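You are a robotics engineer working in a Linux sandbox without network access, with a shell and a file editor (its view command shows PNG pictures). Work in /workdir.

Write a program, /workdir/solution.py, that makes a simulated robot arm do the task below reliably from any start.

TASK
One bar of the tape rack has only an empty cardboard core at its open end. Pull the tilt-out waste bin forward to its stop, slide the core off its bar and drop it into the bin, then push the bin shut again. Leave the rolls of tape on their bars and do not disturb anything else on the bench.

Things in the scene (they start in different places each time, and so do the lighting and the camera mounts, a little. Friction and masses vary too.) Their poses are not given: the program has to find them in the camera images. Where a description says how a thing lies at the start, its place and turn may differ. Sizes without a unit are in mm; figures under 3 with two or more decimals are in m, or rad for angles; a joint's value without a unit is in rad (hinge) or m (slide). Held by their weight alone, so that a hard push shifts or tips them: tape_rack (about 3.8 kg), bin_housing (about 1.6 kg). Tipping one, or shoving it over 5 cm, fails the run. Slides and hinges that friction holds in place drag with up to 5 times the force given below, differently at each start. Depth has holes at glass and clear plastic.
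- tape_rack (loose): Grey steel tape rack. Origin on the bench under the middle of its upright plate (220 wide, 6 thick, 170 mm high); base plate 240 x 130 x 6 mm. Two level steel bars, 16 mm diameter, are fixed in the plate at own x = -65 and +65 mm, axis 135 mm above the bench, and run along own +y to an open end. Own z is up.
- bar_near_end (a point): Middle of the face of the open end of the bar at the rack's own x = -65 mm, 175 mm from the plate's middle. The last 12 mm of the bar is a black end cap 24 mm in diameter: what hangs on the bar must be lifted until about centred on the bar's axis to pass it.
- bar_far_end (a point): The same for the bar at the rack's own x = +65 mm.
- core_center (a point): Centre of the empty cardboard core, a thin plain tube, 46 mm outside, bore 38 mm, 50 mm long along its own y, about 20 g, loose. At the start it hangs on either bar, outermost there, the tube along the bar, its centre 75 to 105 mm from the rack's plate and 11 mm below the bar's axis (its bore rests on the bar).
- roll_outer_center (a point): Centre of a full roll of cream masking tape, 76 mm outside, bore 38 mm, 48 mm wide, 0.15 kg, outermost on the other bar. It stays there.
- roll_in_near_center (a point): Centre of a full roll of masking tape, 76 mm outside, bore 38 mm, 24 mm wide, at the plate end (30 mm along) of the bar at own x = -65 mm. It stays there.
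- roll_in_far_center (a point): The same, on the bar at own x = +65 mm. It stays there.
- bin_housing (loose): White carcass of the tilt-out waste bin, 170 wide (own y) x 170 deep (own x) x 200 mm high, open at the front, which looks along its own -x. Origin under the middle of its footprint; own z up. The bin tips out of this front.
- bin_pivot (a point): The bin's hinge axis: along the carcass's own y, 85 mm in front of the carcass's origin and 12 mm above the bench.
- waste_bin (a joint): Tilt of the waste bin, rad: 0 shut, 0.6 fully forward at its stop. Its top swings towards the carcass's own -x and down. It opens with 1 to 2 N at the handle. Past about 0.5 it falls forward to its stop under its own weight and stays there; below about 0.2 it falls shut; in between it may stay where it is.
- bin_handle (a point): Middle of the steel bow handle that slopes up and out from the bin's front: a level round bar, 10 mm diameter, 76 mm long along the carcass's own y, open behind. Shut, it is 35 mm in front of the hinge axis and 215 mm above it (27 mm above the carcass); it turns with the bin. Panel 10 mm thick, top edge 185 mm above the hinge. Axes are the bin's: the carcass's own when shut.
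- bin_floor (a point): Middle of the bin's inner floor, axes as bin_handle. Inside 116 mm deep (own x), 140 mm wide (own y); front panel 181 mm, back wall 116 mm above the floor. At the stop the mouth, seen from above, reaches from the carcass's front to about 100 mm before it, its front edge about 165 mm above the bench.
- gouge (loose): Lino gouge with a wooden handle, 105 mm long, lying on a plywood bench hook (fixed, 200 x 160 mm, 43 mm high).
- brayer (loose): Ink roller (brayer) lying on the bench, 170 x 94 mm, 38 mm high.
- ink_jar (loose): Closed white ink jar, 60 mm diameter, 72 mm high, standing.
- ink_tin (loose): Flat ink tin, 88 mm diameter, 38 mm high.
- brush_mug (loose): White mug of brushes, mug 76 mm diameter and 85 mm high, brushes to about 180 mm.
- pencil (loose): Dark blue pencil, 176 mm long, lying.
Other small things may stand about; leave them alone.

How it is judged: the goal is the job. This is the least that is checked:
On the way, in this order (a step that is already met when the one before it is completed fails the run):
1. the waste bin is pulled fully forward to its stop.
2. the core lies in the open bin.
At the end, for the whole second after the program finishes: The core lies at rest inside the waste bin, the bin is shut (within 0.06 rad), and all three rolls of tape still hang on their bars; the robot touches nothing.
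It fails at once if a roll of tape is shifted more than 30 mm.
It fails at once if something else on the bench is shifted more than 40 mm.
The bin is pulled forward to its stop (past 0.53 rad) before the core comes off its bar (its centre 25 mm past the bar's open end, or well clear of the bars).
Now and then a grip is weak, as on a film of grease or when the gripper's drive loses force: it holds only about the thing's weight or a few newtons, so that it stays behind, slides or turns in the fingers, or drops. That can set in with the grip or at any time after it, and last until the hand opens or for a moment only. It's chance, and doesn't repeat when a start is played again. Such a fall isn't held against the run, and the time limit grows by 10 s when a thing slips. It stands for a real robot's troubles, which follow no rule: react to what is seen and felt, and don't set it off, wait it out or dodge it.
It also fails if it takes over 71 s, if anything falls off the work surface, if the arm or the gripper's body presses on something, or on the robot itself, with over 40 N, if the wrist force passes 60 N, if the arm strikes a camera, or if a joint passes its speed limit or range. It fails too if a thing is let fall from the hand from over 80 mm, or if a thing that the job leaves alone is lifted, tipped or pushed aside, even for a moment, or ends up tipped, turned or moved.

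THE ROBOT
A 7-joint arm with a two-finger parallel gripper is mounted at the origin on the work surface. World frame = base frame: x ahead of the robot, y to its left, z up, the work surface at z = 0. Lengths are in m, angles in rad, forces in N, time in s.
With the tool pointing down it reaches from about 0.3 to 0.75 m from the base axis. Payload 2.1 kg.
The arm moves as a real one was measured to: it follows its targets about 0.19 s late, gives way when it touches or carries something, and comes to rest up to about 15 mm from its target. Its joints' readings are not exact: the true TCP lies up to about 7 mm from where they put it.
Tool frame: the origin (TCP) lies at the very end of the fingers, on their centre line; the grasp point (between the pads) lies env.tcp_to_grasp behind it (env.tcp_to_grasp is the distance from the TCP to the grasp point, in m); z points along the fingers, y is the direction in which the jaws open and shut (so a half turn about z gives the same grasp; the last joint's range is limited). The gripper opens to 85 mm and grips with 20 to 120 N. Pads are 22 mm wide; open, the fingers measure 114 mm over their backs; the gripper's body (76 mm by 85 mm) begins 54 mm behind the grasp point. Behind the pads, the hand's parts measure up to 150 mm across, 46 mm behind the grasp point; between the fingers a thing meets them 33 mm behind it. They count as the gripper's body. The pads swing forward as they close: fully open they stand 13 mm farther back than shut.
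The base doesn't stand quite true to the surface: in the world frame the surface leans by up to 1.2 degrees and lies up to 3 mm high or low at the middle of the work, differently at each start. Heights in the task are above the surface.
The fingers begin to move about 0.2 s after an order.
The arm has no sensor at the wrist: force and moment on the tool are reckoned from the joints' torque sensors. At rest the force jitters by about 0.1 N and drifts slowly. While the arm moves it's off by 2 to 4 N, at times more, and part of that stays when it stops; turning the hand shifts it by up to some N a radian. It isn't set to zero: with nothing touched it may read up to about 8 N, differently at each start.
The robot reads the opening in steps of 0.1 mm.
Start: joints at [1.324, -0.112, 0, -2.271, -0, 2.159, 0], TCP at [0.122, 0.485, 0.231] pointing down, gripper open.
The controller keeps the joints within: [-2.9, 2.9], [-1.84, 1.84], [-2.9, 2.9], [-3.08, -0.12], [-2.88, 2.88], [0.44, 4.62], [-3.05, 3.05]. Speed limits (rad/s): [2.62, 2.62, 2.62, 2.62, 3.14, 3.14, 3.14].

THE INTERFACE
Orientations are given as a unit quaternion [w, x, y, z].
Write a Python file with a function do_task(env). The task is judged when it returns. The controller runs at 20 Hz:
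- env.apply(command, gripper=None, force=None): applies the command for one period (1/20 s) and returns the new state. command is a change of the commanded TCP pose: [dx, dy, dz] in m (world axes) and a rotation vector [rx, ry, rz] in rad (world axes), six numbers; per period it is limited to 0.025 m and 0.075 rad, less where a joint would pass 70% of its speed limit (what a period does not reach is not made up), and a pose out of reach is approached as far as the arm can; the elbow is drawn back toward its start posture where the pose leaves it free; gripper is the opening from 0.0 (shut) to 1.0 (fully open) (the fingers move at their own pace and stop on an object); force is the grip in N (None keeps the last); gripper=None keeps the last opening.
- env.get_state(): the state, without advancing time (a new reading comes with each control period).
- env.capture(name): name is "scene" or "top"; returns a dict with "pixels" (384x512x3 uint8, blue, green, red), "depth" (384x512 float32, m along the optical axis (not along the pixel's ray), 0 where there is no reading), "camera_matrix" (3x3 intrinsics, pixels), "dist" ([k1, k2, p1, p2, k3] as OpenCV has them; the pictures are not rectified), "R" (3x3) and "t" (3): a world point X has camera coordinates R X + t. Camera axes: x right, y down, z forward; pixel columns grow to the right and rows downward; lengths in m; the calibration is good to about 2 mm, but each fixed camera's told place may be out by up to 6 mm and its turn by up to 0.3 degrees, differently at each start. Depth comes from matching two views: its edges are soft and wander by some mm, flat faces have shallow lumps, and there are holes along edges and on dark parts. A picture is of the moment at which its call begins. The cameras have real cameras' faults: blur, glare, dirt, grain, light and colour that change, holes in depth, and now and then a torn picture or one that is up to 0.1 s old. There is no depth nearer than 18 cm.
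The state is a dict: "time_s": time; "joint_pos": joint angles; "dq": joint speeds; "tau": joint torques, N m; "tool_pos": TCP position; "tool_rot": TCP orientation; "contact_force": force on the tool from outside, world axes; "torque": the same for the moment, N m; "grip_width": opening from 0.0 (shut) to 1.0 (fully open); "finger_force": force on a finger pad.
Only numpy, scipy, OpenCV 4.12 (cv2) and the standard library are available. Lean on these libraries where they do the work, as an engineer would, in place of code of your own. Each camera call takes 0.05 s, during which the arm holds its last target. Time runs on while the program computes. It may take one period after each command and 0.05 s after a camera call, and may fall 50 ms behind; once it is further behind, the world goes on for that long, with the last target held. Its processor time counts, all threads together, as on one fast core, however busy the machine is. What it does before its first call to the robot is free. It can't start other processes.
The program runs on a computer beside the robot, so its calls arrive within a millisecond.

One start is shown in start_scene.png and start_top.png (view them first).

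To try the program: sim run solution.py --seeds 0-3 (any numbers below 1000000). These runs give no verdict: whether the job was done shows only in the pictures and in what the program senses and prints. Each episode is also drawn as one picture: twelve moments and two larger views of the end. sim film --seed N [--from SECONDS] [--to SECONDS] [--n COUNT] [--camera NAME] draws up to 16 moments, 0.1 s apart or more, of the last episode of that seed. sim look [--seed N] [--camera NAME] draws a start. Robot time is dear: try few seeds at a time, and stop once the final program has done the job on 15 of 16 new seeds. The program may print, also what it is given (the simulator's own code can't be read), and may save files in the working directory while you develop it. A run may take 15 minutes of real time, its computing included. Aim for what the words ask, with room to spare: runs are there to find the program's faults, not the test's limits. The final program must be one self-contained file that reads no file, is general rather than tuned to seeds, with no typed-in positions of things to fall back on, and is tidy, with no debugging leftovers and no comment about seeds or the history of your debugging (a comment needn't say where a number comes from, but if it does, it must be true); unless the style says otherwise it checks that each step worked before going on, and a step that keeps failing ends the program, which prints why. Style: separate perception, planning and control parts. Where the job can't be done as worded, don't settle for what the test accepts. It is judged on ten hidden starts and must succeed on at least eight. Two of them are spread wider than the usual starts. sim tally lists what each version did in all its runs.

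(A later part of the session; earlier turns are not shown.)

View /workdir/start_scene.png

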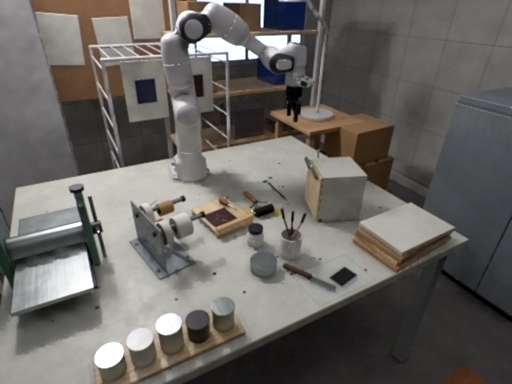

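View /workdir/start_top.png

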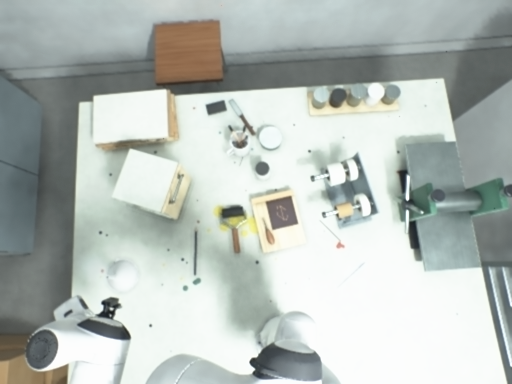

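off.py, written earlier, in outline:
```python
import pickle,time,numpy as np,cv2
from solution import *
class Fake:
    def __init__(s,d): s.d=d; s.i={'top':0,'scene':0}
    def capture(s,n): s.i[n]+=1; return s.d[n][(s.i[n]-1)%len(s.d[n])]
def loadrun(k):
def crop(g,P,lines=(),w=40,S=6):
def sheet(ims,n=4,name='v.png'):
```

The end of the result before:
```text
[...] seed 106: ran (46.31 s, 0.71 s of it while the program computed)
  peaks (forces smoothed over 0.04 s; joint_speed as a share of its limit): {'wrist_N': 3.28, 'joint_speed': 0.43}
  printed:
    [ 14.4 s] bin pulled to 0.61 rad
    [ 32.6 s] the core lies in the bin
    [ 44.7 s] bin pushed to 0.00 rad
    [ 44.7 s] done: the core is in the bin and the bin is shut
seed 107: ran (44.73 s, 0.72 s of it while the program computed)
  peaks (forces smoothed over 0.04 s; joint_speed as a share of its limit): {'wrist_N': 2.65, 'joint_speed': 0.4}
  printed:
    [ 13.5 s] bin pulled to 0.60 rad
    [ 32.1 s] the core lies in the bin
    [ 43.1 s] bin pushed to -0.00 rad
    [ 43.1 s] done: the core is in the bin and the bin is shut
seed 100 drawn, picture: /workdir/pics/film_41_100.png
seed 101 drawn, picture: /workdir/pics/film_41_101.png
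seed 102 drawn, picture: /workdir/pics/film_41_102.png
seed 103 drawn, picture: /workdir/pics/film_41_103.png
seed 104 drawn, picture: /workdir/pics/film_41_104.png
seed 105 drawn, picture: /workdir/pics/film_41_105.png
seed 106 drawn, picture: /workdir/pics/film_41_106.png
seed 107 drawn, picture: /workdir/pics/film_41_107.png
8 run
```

```bash
cd /workdir; sim run solution.py --seeds 108-115 | grep -v drawn; python3 -c "
import cv2,glob,numpy as np
for nm,r in(('a',range(100,108)),('b',range(108,116))):
    I=[]
    for s in r:
        im=cv2.imread(sorted(glob.glob(f'pics/film_*_{s}.png'))[-1]); a=im[770:1020,100:480]; b=im[820:1070,720:1100]; x=np.hstack([a,b]); cv2.putText(x,str(s),(5,20),0,.7,(0,255,255),2); I.append(x)
    cv2.imwrite(nm+'.png',cv2.resize(np.vstack([np.hstack(I[i:i+2]) for i in range(0,8,2)]),None,fx=1.3,fy=1.3))"
```

View /workdir/a.png

View /workdir/b.png

```text
seed 108: ran (44.88 s, 0.68 s of it while the program computed)
  peaks (forces smoothed over 0.04 s; joint_speed as a share of its limit): {'wrist_N': 3.49, 'joint_speed': 0.41}
  printed:
    [ 14.3 s] bin pulled to 0.60 rad
    [ 31.6 s] the core lies in the bin
    [ 43.3 s] bin pushed to -0.00 rad
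    [ 43.3 s] done: the core is in the bin and the bin is shut
seed 109: ran (45.38 s, 0.72 s of it while the program computed)
  peaks (forces smoothed over 0.04 s; joint_speed as a share of its limit): {'wrist_N': 2.96, 'joint_speed': 0.41}
  printed:
    [ 13.3 s] bin pulled to 0.59 rad
    [ 30.8 s] the core lies in the bin
    [ 43.8 s] bin pushed to -0.01 rad
    [ 43.8 s] done: the core is in the bin and the bin is shut
seed 110: ran (45.88 s, 0.73 s of it while the program computed)
  peaks (forces smoothed over 0.04 s; joint_speed as a share of its limit): {'wrist_N': 3.59, 'joint_speed': 0.4}
  printed:
    [ 14.7 s] bin pulled to 0.59 rad
    [ 32.6 s] the core lies in the bin
    [ 44.3 s] bin pushed to -0.00 rad
    [ 44.3 s] done: the core is in the bin and the bin is shut
seed 111: ran (45.14 s, 0.64 s of it while the program computed)
  peaks (forces smoothed over 0.04 s; joint_speed as a share of its limit): {'wrist_N': 2.93, 'joint_speed': 0.4}
  printed:
    [ 13.7 s] bin pulled to 0.60 rad
    [ 31.6 s] the core lies in the bin
    [ 43.5 s] bin pushed to -0.00 rad
    [ 43.5 s] done: the core is in the bin and the bin is shut
seed 112: ran (46.39 s, 0.69 s of it while the program computed)
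  peaks (forces smoothed over 0.04 s; joint_speed as a share of its limit): {'wrist_N': 3.4, 'joint_speed': 0.38}
  printed:
    [ 14.7 s] bin pulled to 0.61 rad
    [ 32.6 s] the core lies in the bin
    [ 44.8 s] bin pushed to 0.00 rad
    [ 44.8 s] done: the core is in the bin and the bin is shut
seed 113: ran (45.8 s, 0.6 s of it while the program computed)
  peaks (forces smoothed over 0.04 s; joint_speed as a share of its limit): {'wrist_N': 3.44, 'joint_speed': 0.4}
  printed:
    [ 14.8 s] bin pulled to 0.61 rad
    [ 32.5 s] the core lies in the bin
    [ 44.2 s] bin pushed to -0.00 rad
    [ 44.2 s] done: the core is in the bin and the bin is shut
seed 114: ran (47.12 s, 0.72 s of it while the program computed)
  peaks (forces smoothed over 0.04 s; joint_speed as a share of its limit): {'wrist_N': 3.41, 'joint_speed': 0.41}
  printed:
    [ 15.0 s] bin pulled to 0.61 rad
    [ 33.6 s] the core lies in the bin
    [ 45.5 s] bin pushed to -0.00 rad
    [ 45.5 s] done: the core is in the bin and the bin is shut
seed 115: ran (44.54 s, 0.64 s of it while the program computed)
  peaks (forces smoothed over 0.04 s; joint_speed as a share of its limit): {'wrist_N': 2.72, 'joint_speed': 0.46}
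  printed:
    [ 13.8 s] bin pulled to 0.61 rad
    [ 31.5 s] the core lies in the bin
    [ 42.9 s] bin pushed to -0.01 rad
    [ 42.9 s] done: the core is in the bin and the bin is shut
8 run
```

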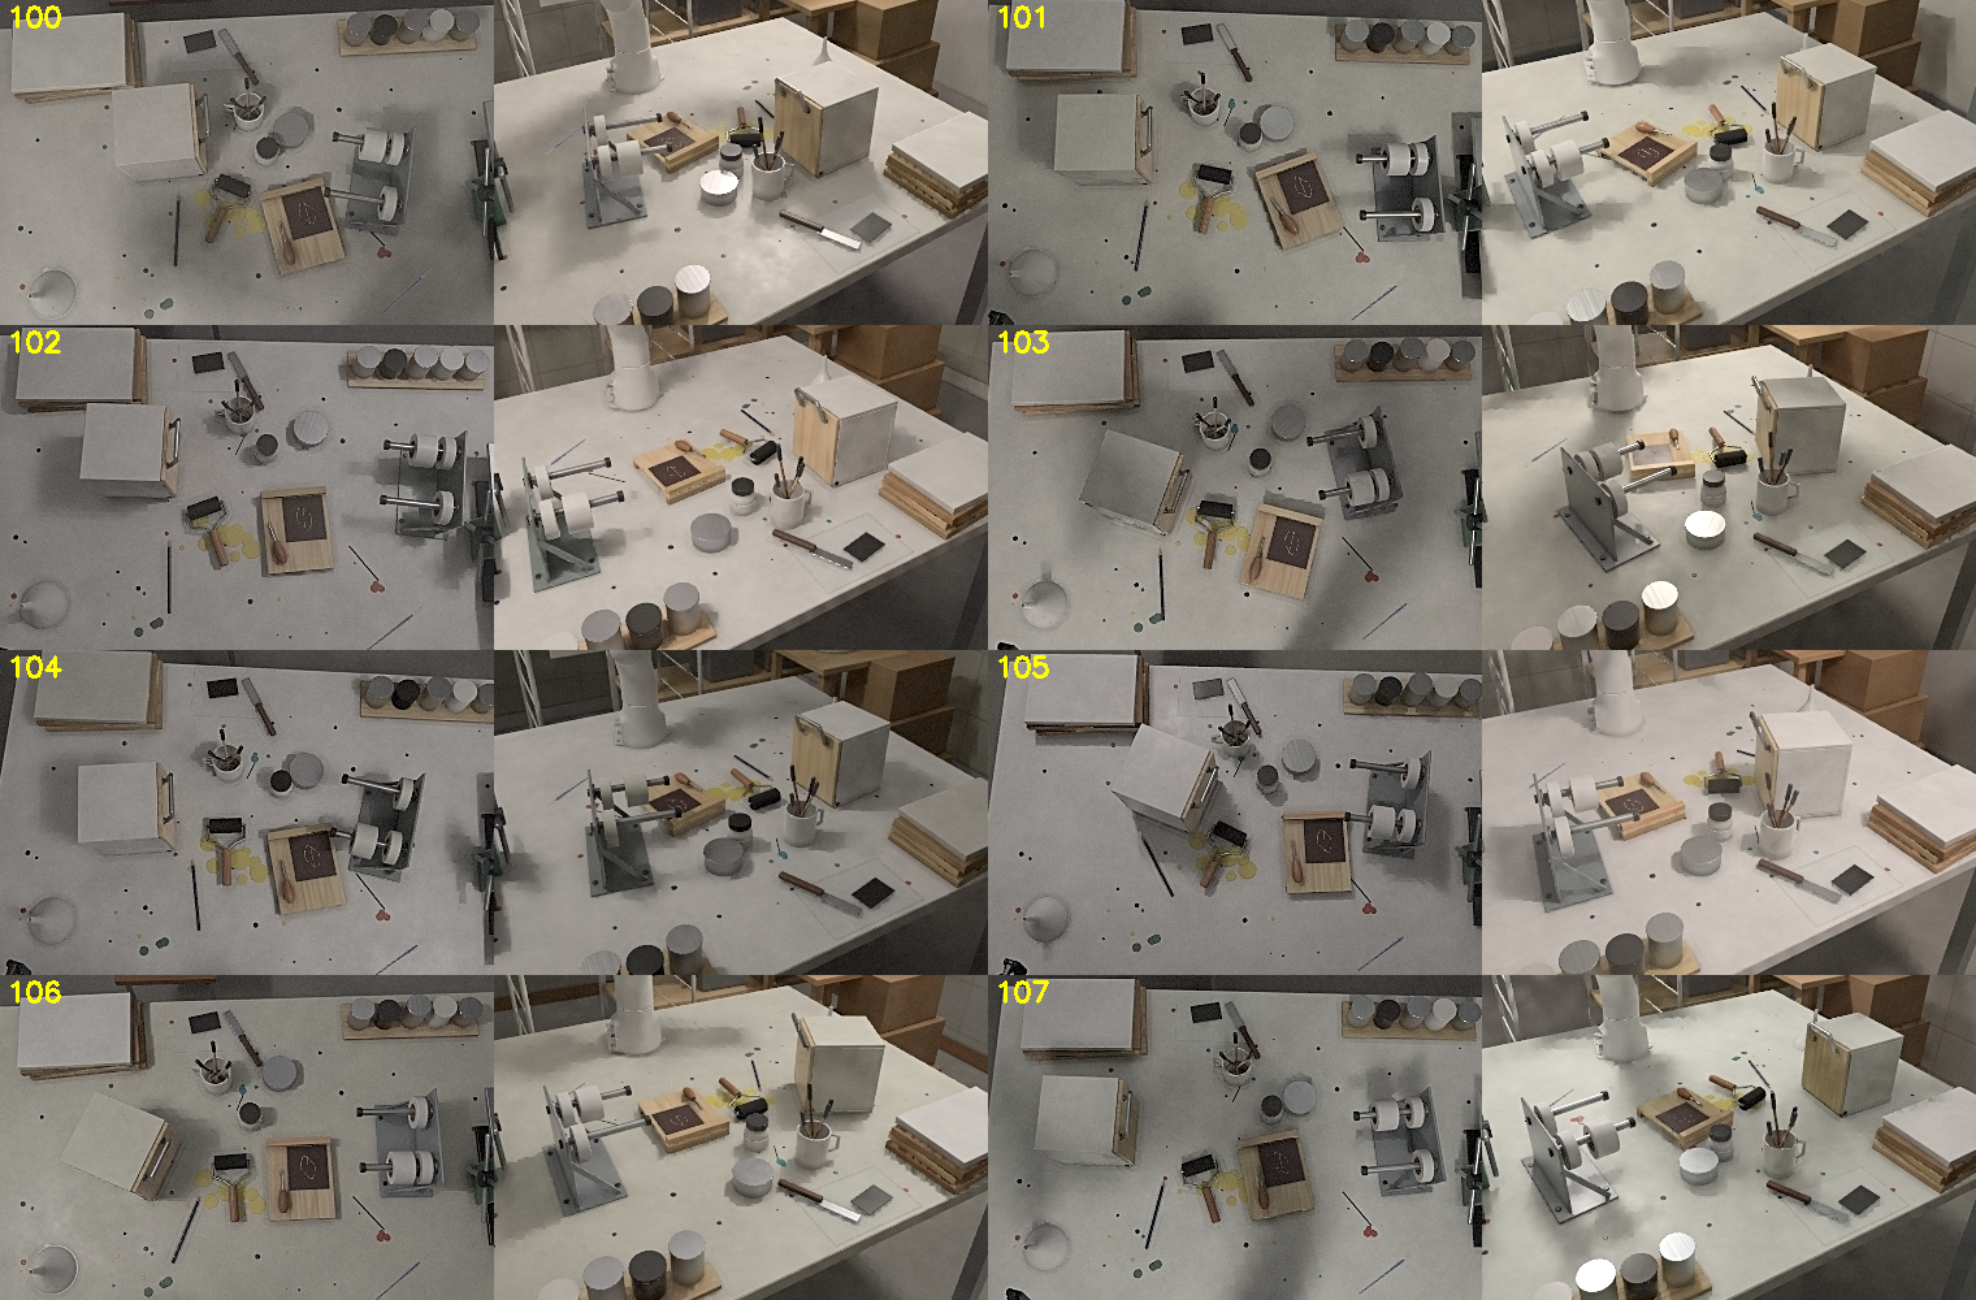

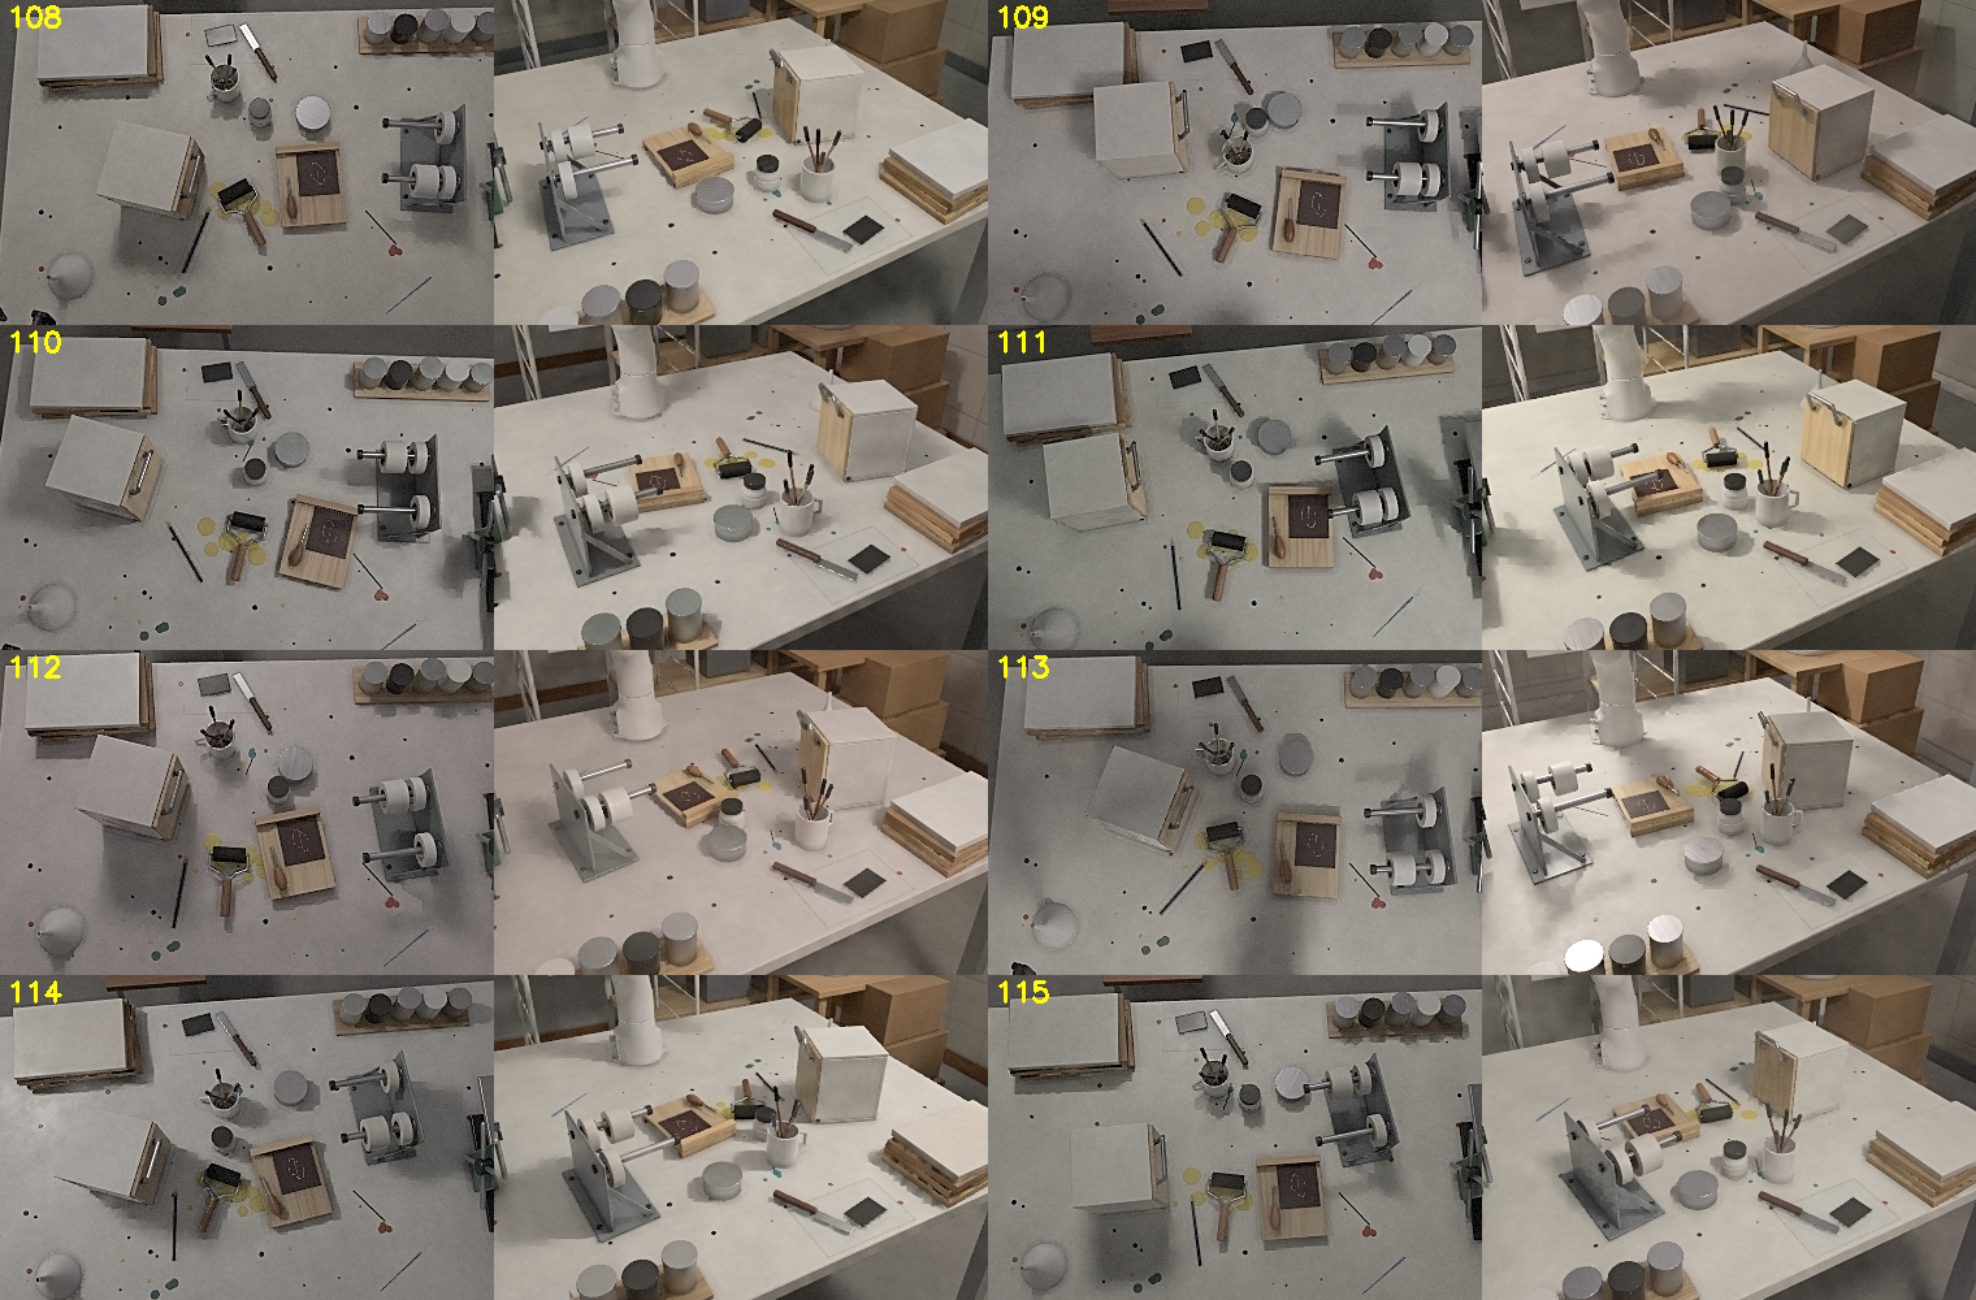

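```bash
cd /workdir; export OMP_NUM_THREADS=1; for s in 100 105 109; do sim film --seed $s --from 0 --to 44.5 --n 2 --camera top; done; python3 -c "
import cv2,glob,numpy as np
R=[]
for s in (100,105,109):
    im=cv2.imread(sorted(glob.glob(f'pics/part_*_{s}.png'))[-1]); h,w=im.shape[:2]; print(im.shape); a,b=im[:,:w//2],im[:,w//2:w//2*2]
    R.append(np.hstack([a,b,cv2.convertScaleAbs(cv2.absdiff(cv2.blur(a,(2,2)),cv2.blur(b,(2,2))),alpha=4)]))
cv2.imwrite('v.png',np.vstack(R))
from off import *
for k in (9831,11566,10372,8197):
    log,G,sc=loadrun(k); i=[i for i,g in enumerate(G) if g['n']=='top' and g['t']>20][1]
    sc.views=(G[i]['v'],G[i+1]['v']); sc.housing,sc.tilt=fit_bin(sc.views,sc.housing)
    try: p,h=plan_pick(sc.fallen_core(),sc.points()); print(p.p*1e3,h)
    except TaskError as e: print(e)
"; sim tally; grep -nE "seed|open\(|pickle" solution.py; sed -n '1,32p' solution.py
```

View /workdir/v.png

```text
picture: /workdir/pics/part_3_100.png
picture: /workdir/pics/part_4_105.png
picture: /workdir/pics/part_5_109.png
(450, 1200, 3)
(450, 1200, 3)
(450, 1200, 3)
[ 599.2 -151.     9.5] 0.07
[439.3  70.8  12.1] 0.07
[440.2 -11.2  39.6] 0.07
the fallen core cannot be gripped without disturbing something
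versions 1-2: 12 runs
version 3, ex1.py: 2 runs, on seeds 3-4; peak wrist force 2 N, highest fall 0 mm, largest shift of a thing to be left alone 0 mm
version 4, dev.py: 1 runs, on seeds 4; peak wrist force 3 N, highest fall 34 mm, largest shift of a thing to be left alone 0 mm
version 5, dev.py: 2 runs, on seeds 1-2; peak wrist force 3 N, highest fall 32 mm, largest shift of a thing to be left alone 0 mm
version 6, dev.py: 2 runs, on seeds 1,11; peak wrist force 3 N, highest fall 23 mm, largest shift of a thing to be left alone 0 mm
version 7, dev_inj.py: 1 runs, on seeds 20; peak wrist force 3 N, highest fall 90 mm, largest shift of a thing to be left alone 0 mm
version 8, dev_inj.py: 1 runs, on seeds 21; peak wrist force 4 N, highest fall 17 mm, largest shift of a thing to be left alone 0 mm
version 9, dev_inj.py: 1 runs, on seeds 22; peak wrist force 8 N, highest fall 0 mm, largest shift of a thing to be left alone 53 mm
version 10, dev_probe.py: 6 runs, on seeds 23-28; peak wrist force 6 N, highest fall 0 mm, largest shift of a thing to be left alone 0 mm
version 11, dev_inj.py: 1 runs, on seeds 22; peak wrist force 7 N, highest fall 18 mm, largest shift of a thing to be left alone 6 mm
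version 12, dev_inj.py: 2 runs, on seeds 30-31; peak wrist force 4 N, highest fall 76 mm, largest shift of a thing to be left alone 0 mm
version 13, dev_inj.py: 2 runs, on seeds 32-33; peak wrist force 4 N, highest fall 220 mm, largest shift of a thing to be left alone 28 mm
version 14, solution.py as it stands: 16 runs, on seeds 100-115; peak wrist force 4 N, highest fall 24 mm, largest shift of a thing to be left alone 0 mm
"""Take the empty core off the tape rack and put it into the tilt-out waste bin.

Perception  fits shape models of the rack, the bin, the core and the robot's own hand to depth.
Planning    turns what was found into hand poses.
Control     follows those poses, trims the arm's resting error and stops on unexpected force.
Task        strings the steps together, checks each one and repeats it if it did not work.

All poses are in the world frame as the scene camera sees it. The top camera is registered to
that frame, and the arm is tied to it by looking at the hand before each close approach.
"""
from collections import deque
from contextlib import suppress

import cv2
import numpy as np
from scipy.optimize import least_squares
from scipy.spatial import KDTree
from scipy.spatial.transform import Rotation

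# Sizes from the task description (m, rad).
BAR_X, BAR_Z, BAR_LEN, BAR_R = 0.065, 0.135, 0.175, 0.008
CAP_R, CAP_LEN = 0.012, 0.012
CORE_R, CORE_BORE_R, CORE_LEN = 0.023, 0.019, 0.050
HANG_Z = BAR_Z - 0.011
ROLL_R = 0.038
BOX_HALF, BOX_H = 0.085, 0.200
HINGE = np.array([-0.085, 0.0, 0.012])
HANDLE = np.array([-0.035, 0.0, 0.215])
BIN_STOP = 0.6
MAX_GAP = 0.085
PERIOD = 0.05
```

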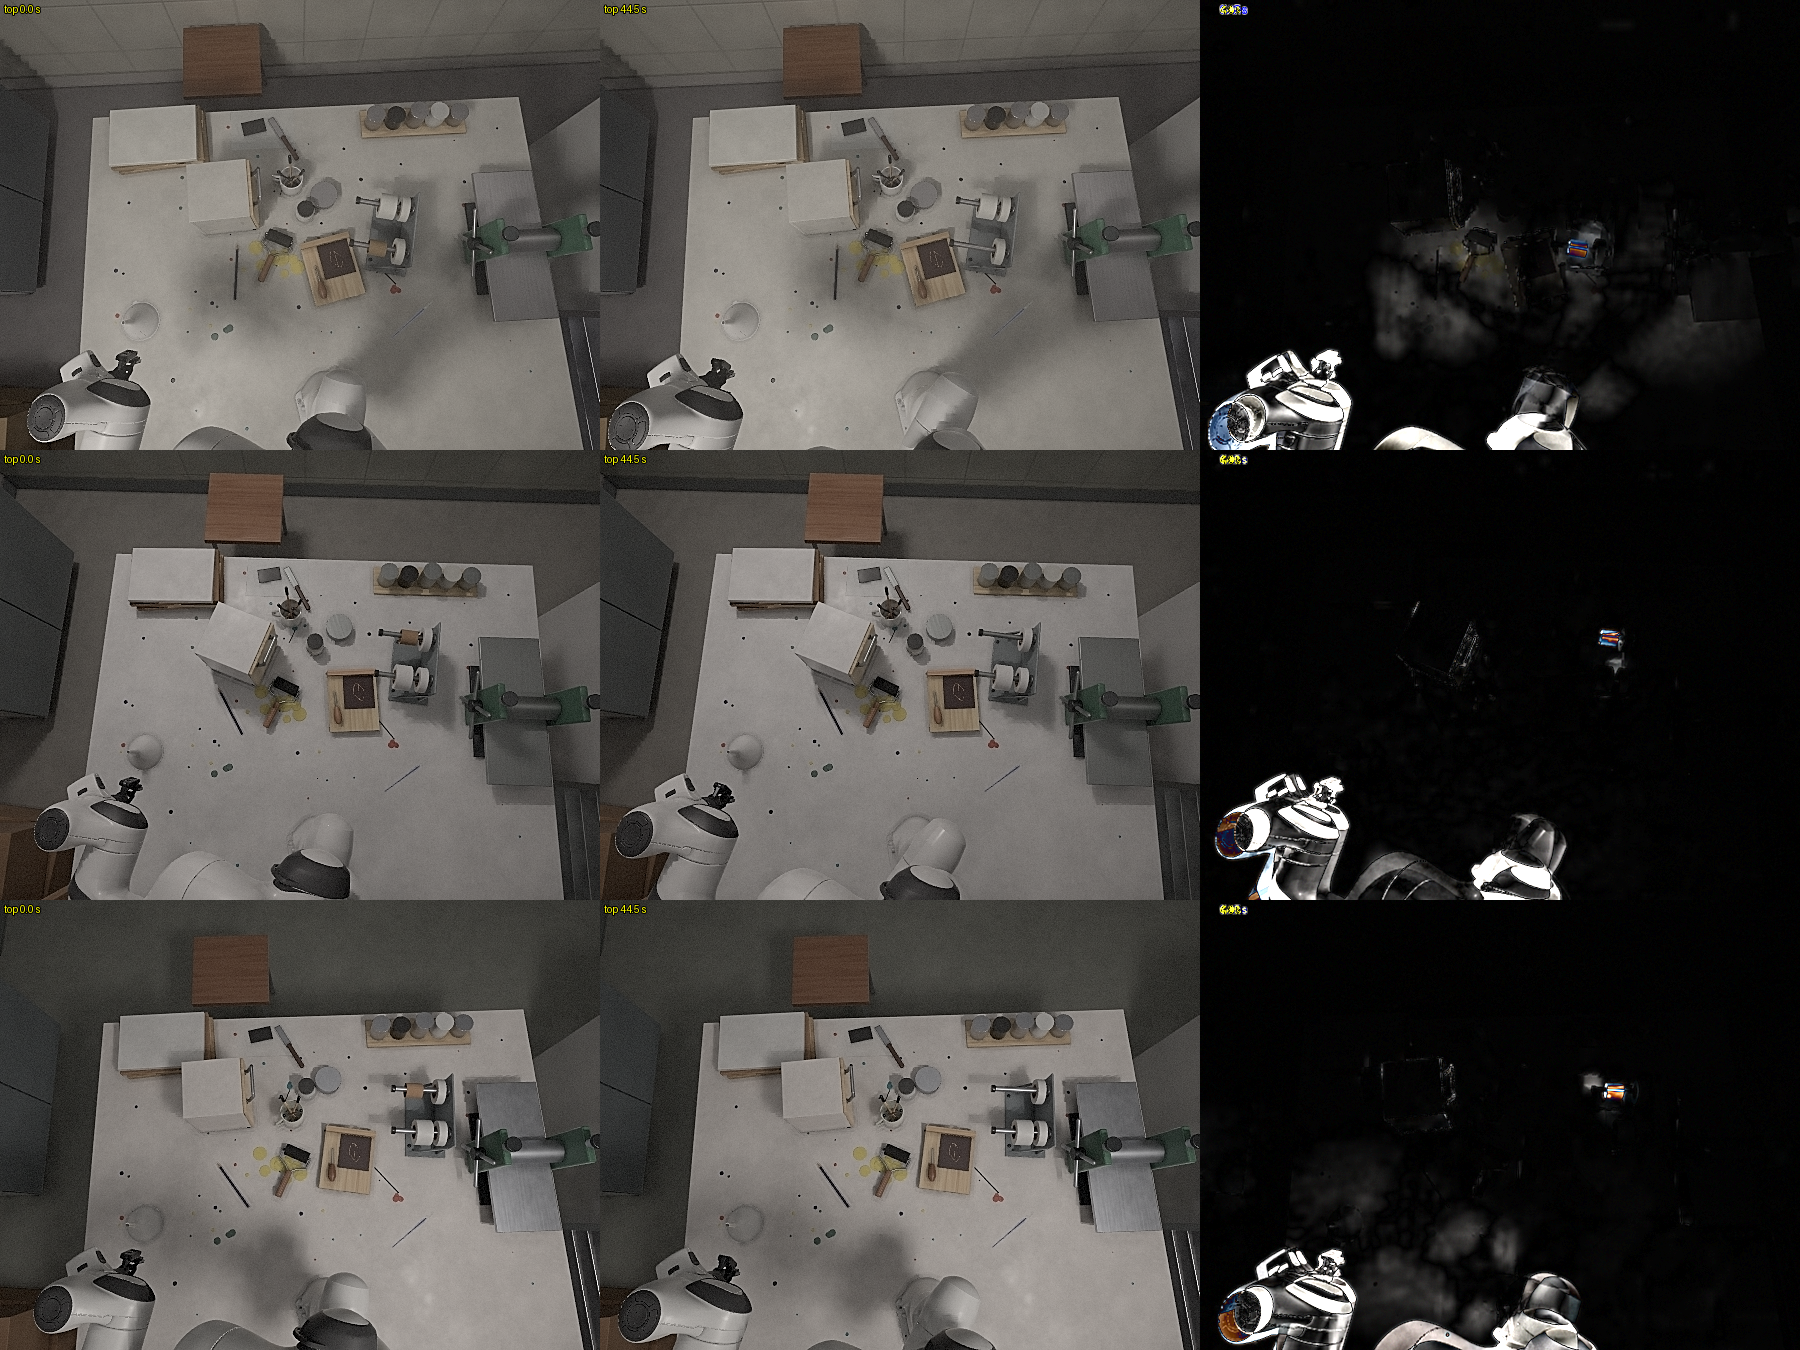

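```bash
cd /workdir; export OMP_NUM_THREADS=1; python3 -c "
from off import *
ims=[]
for k in (11566,10372):
    log,G,sc=loadrun(k); T=[g for g in G if g['n']=='top' and len(g['c'])>2]
    for g in (T[0],[g for g in T if g['t']>20][1],T[-1]): ims.append(crop(g,[.45,.06,.02],w=55,S=5))
sheet(ims,3)"
```

View /workdir/v.png

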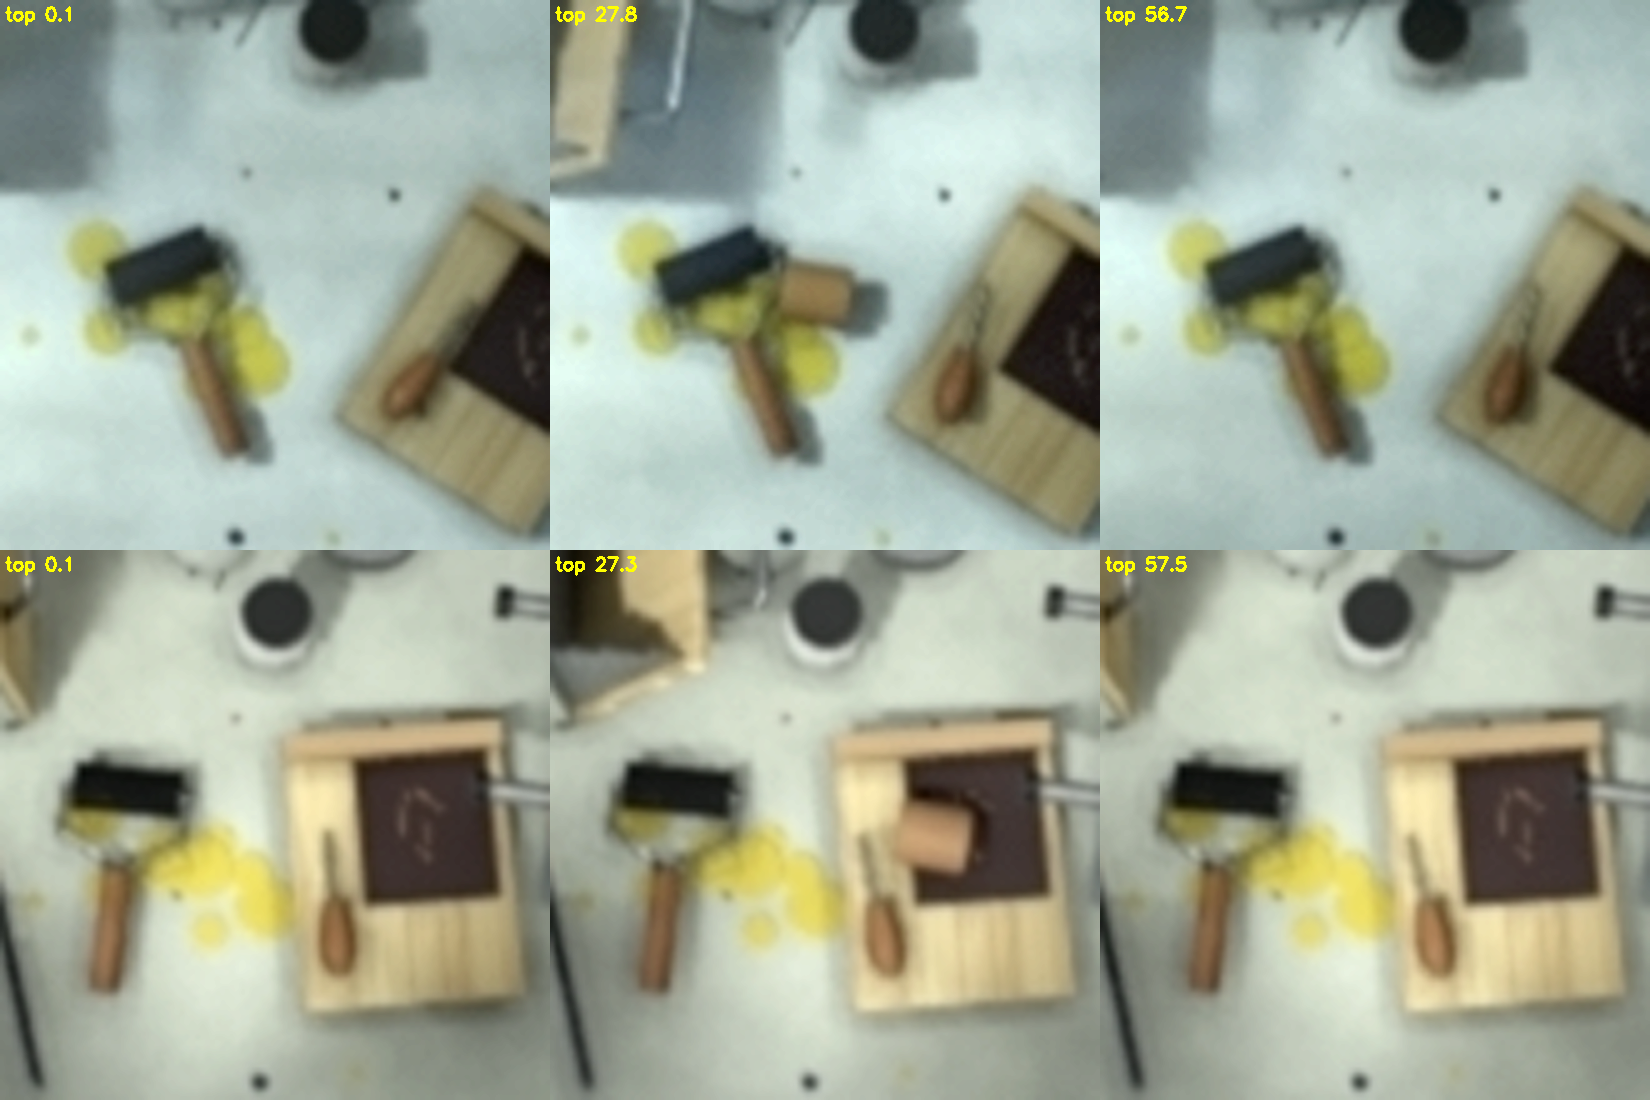

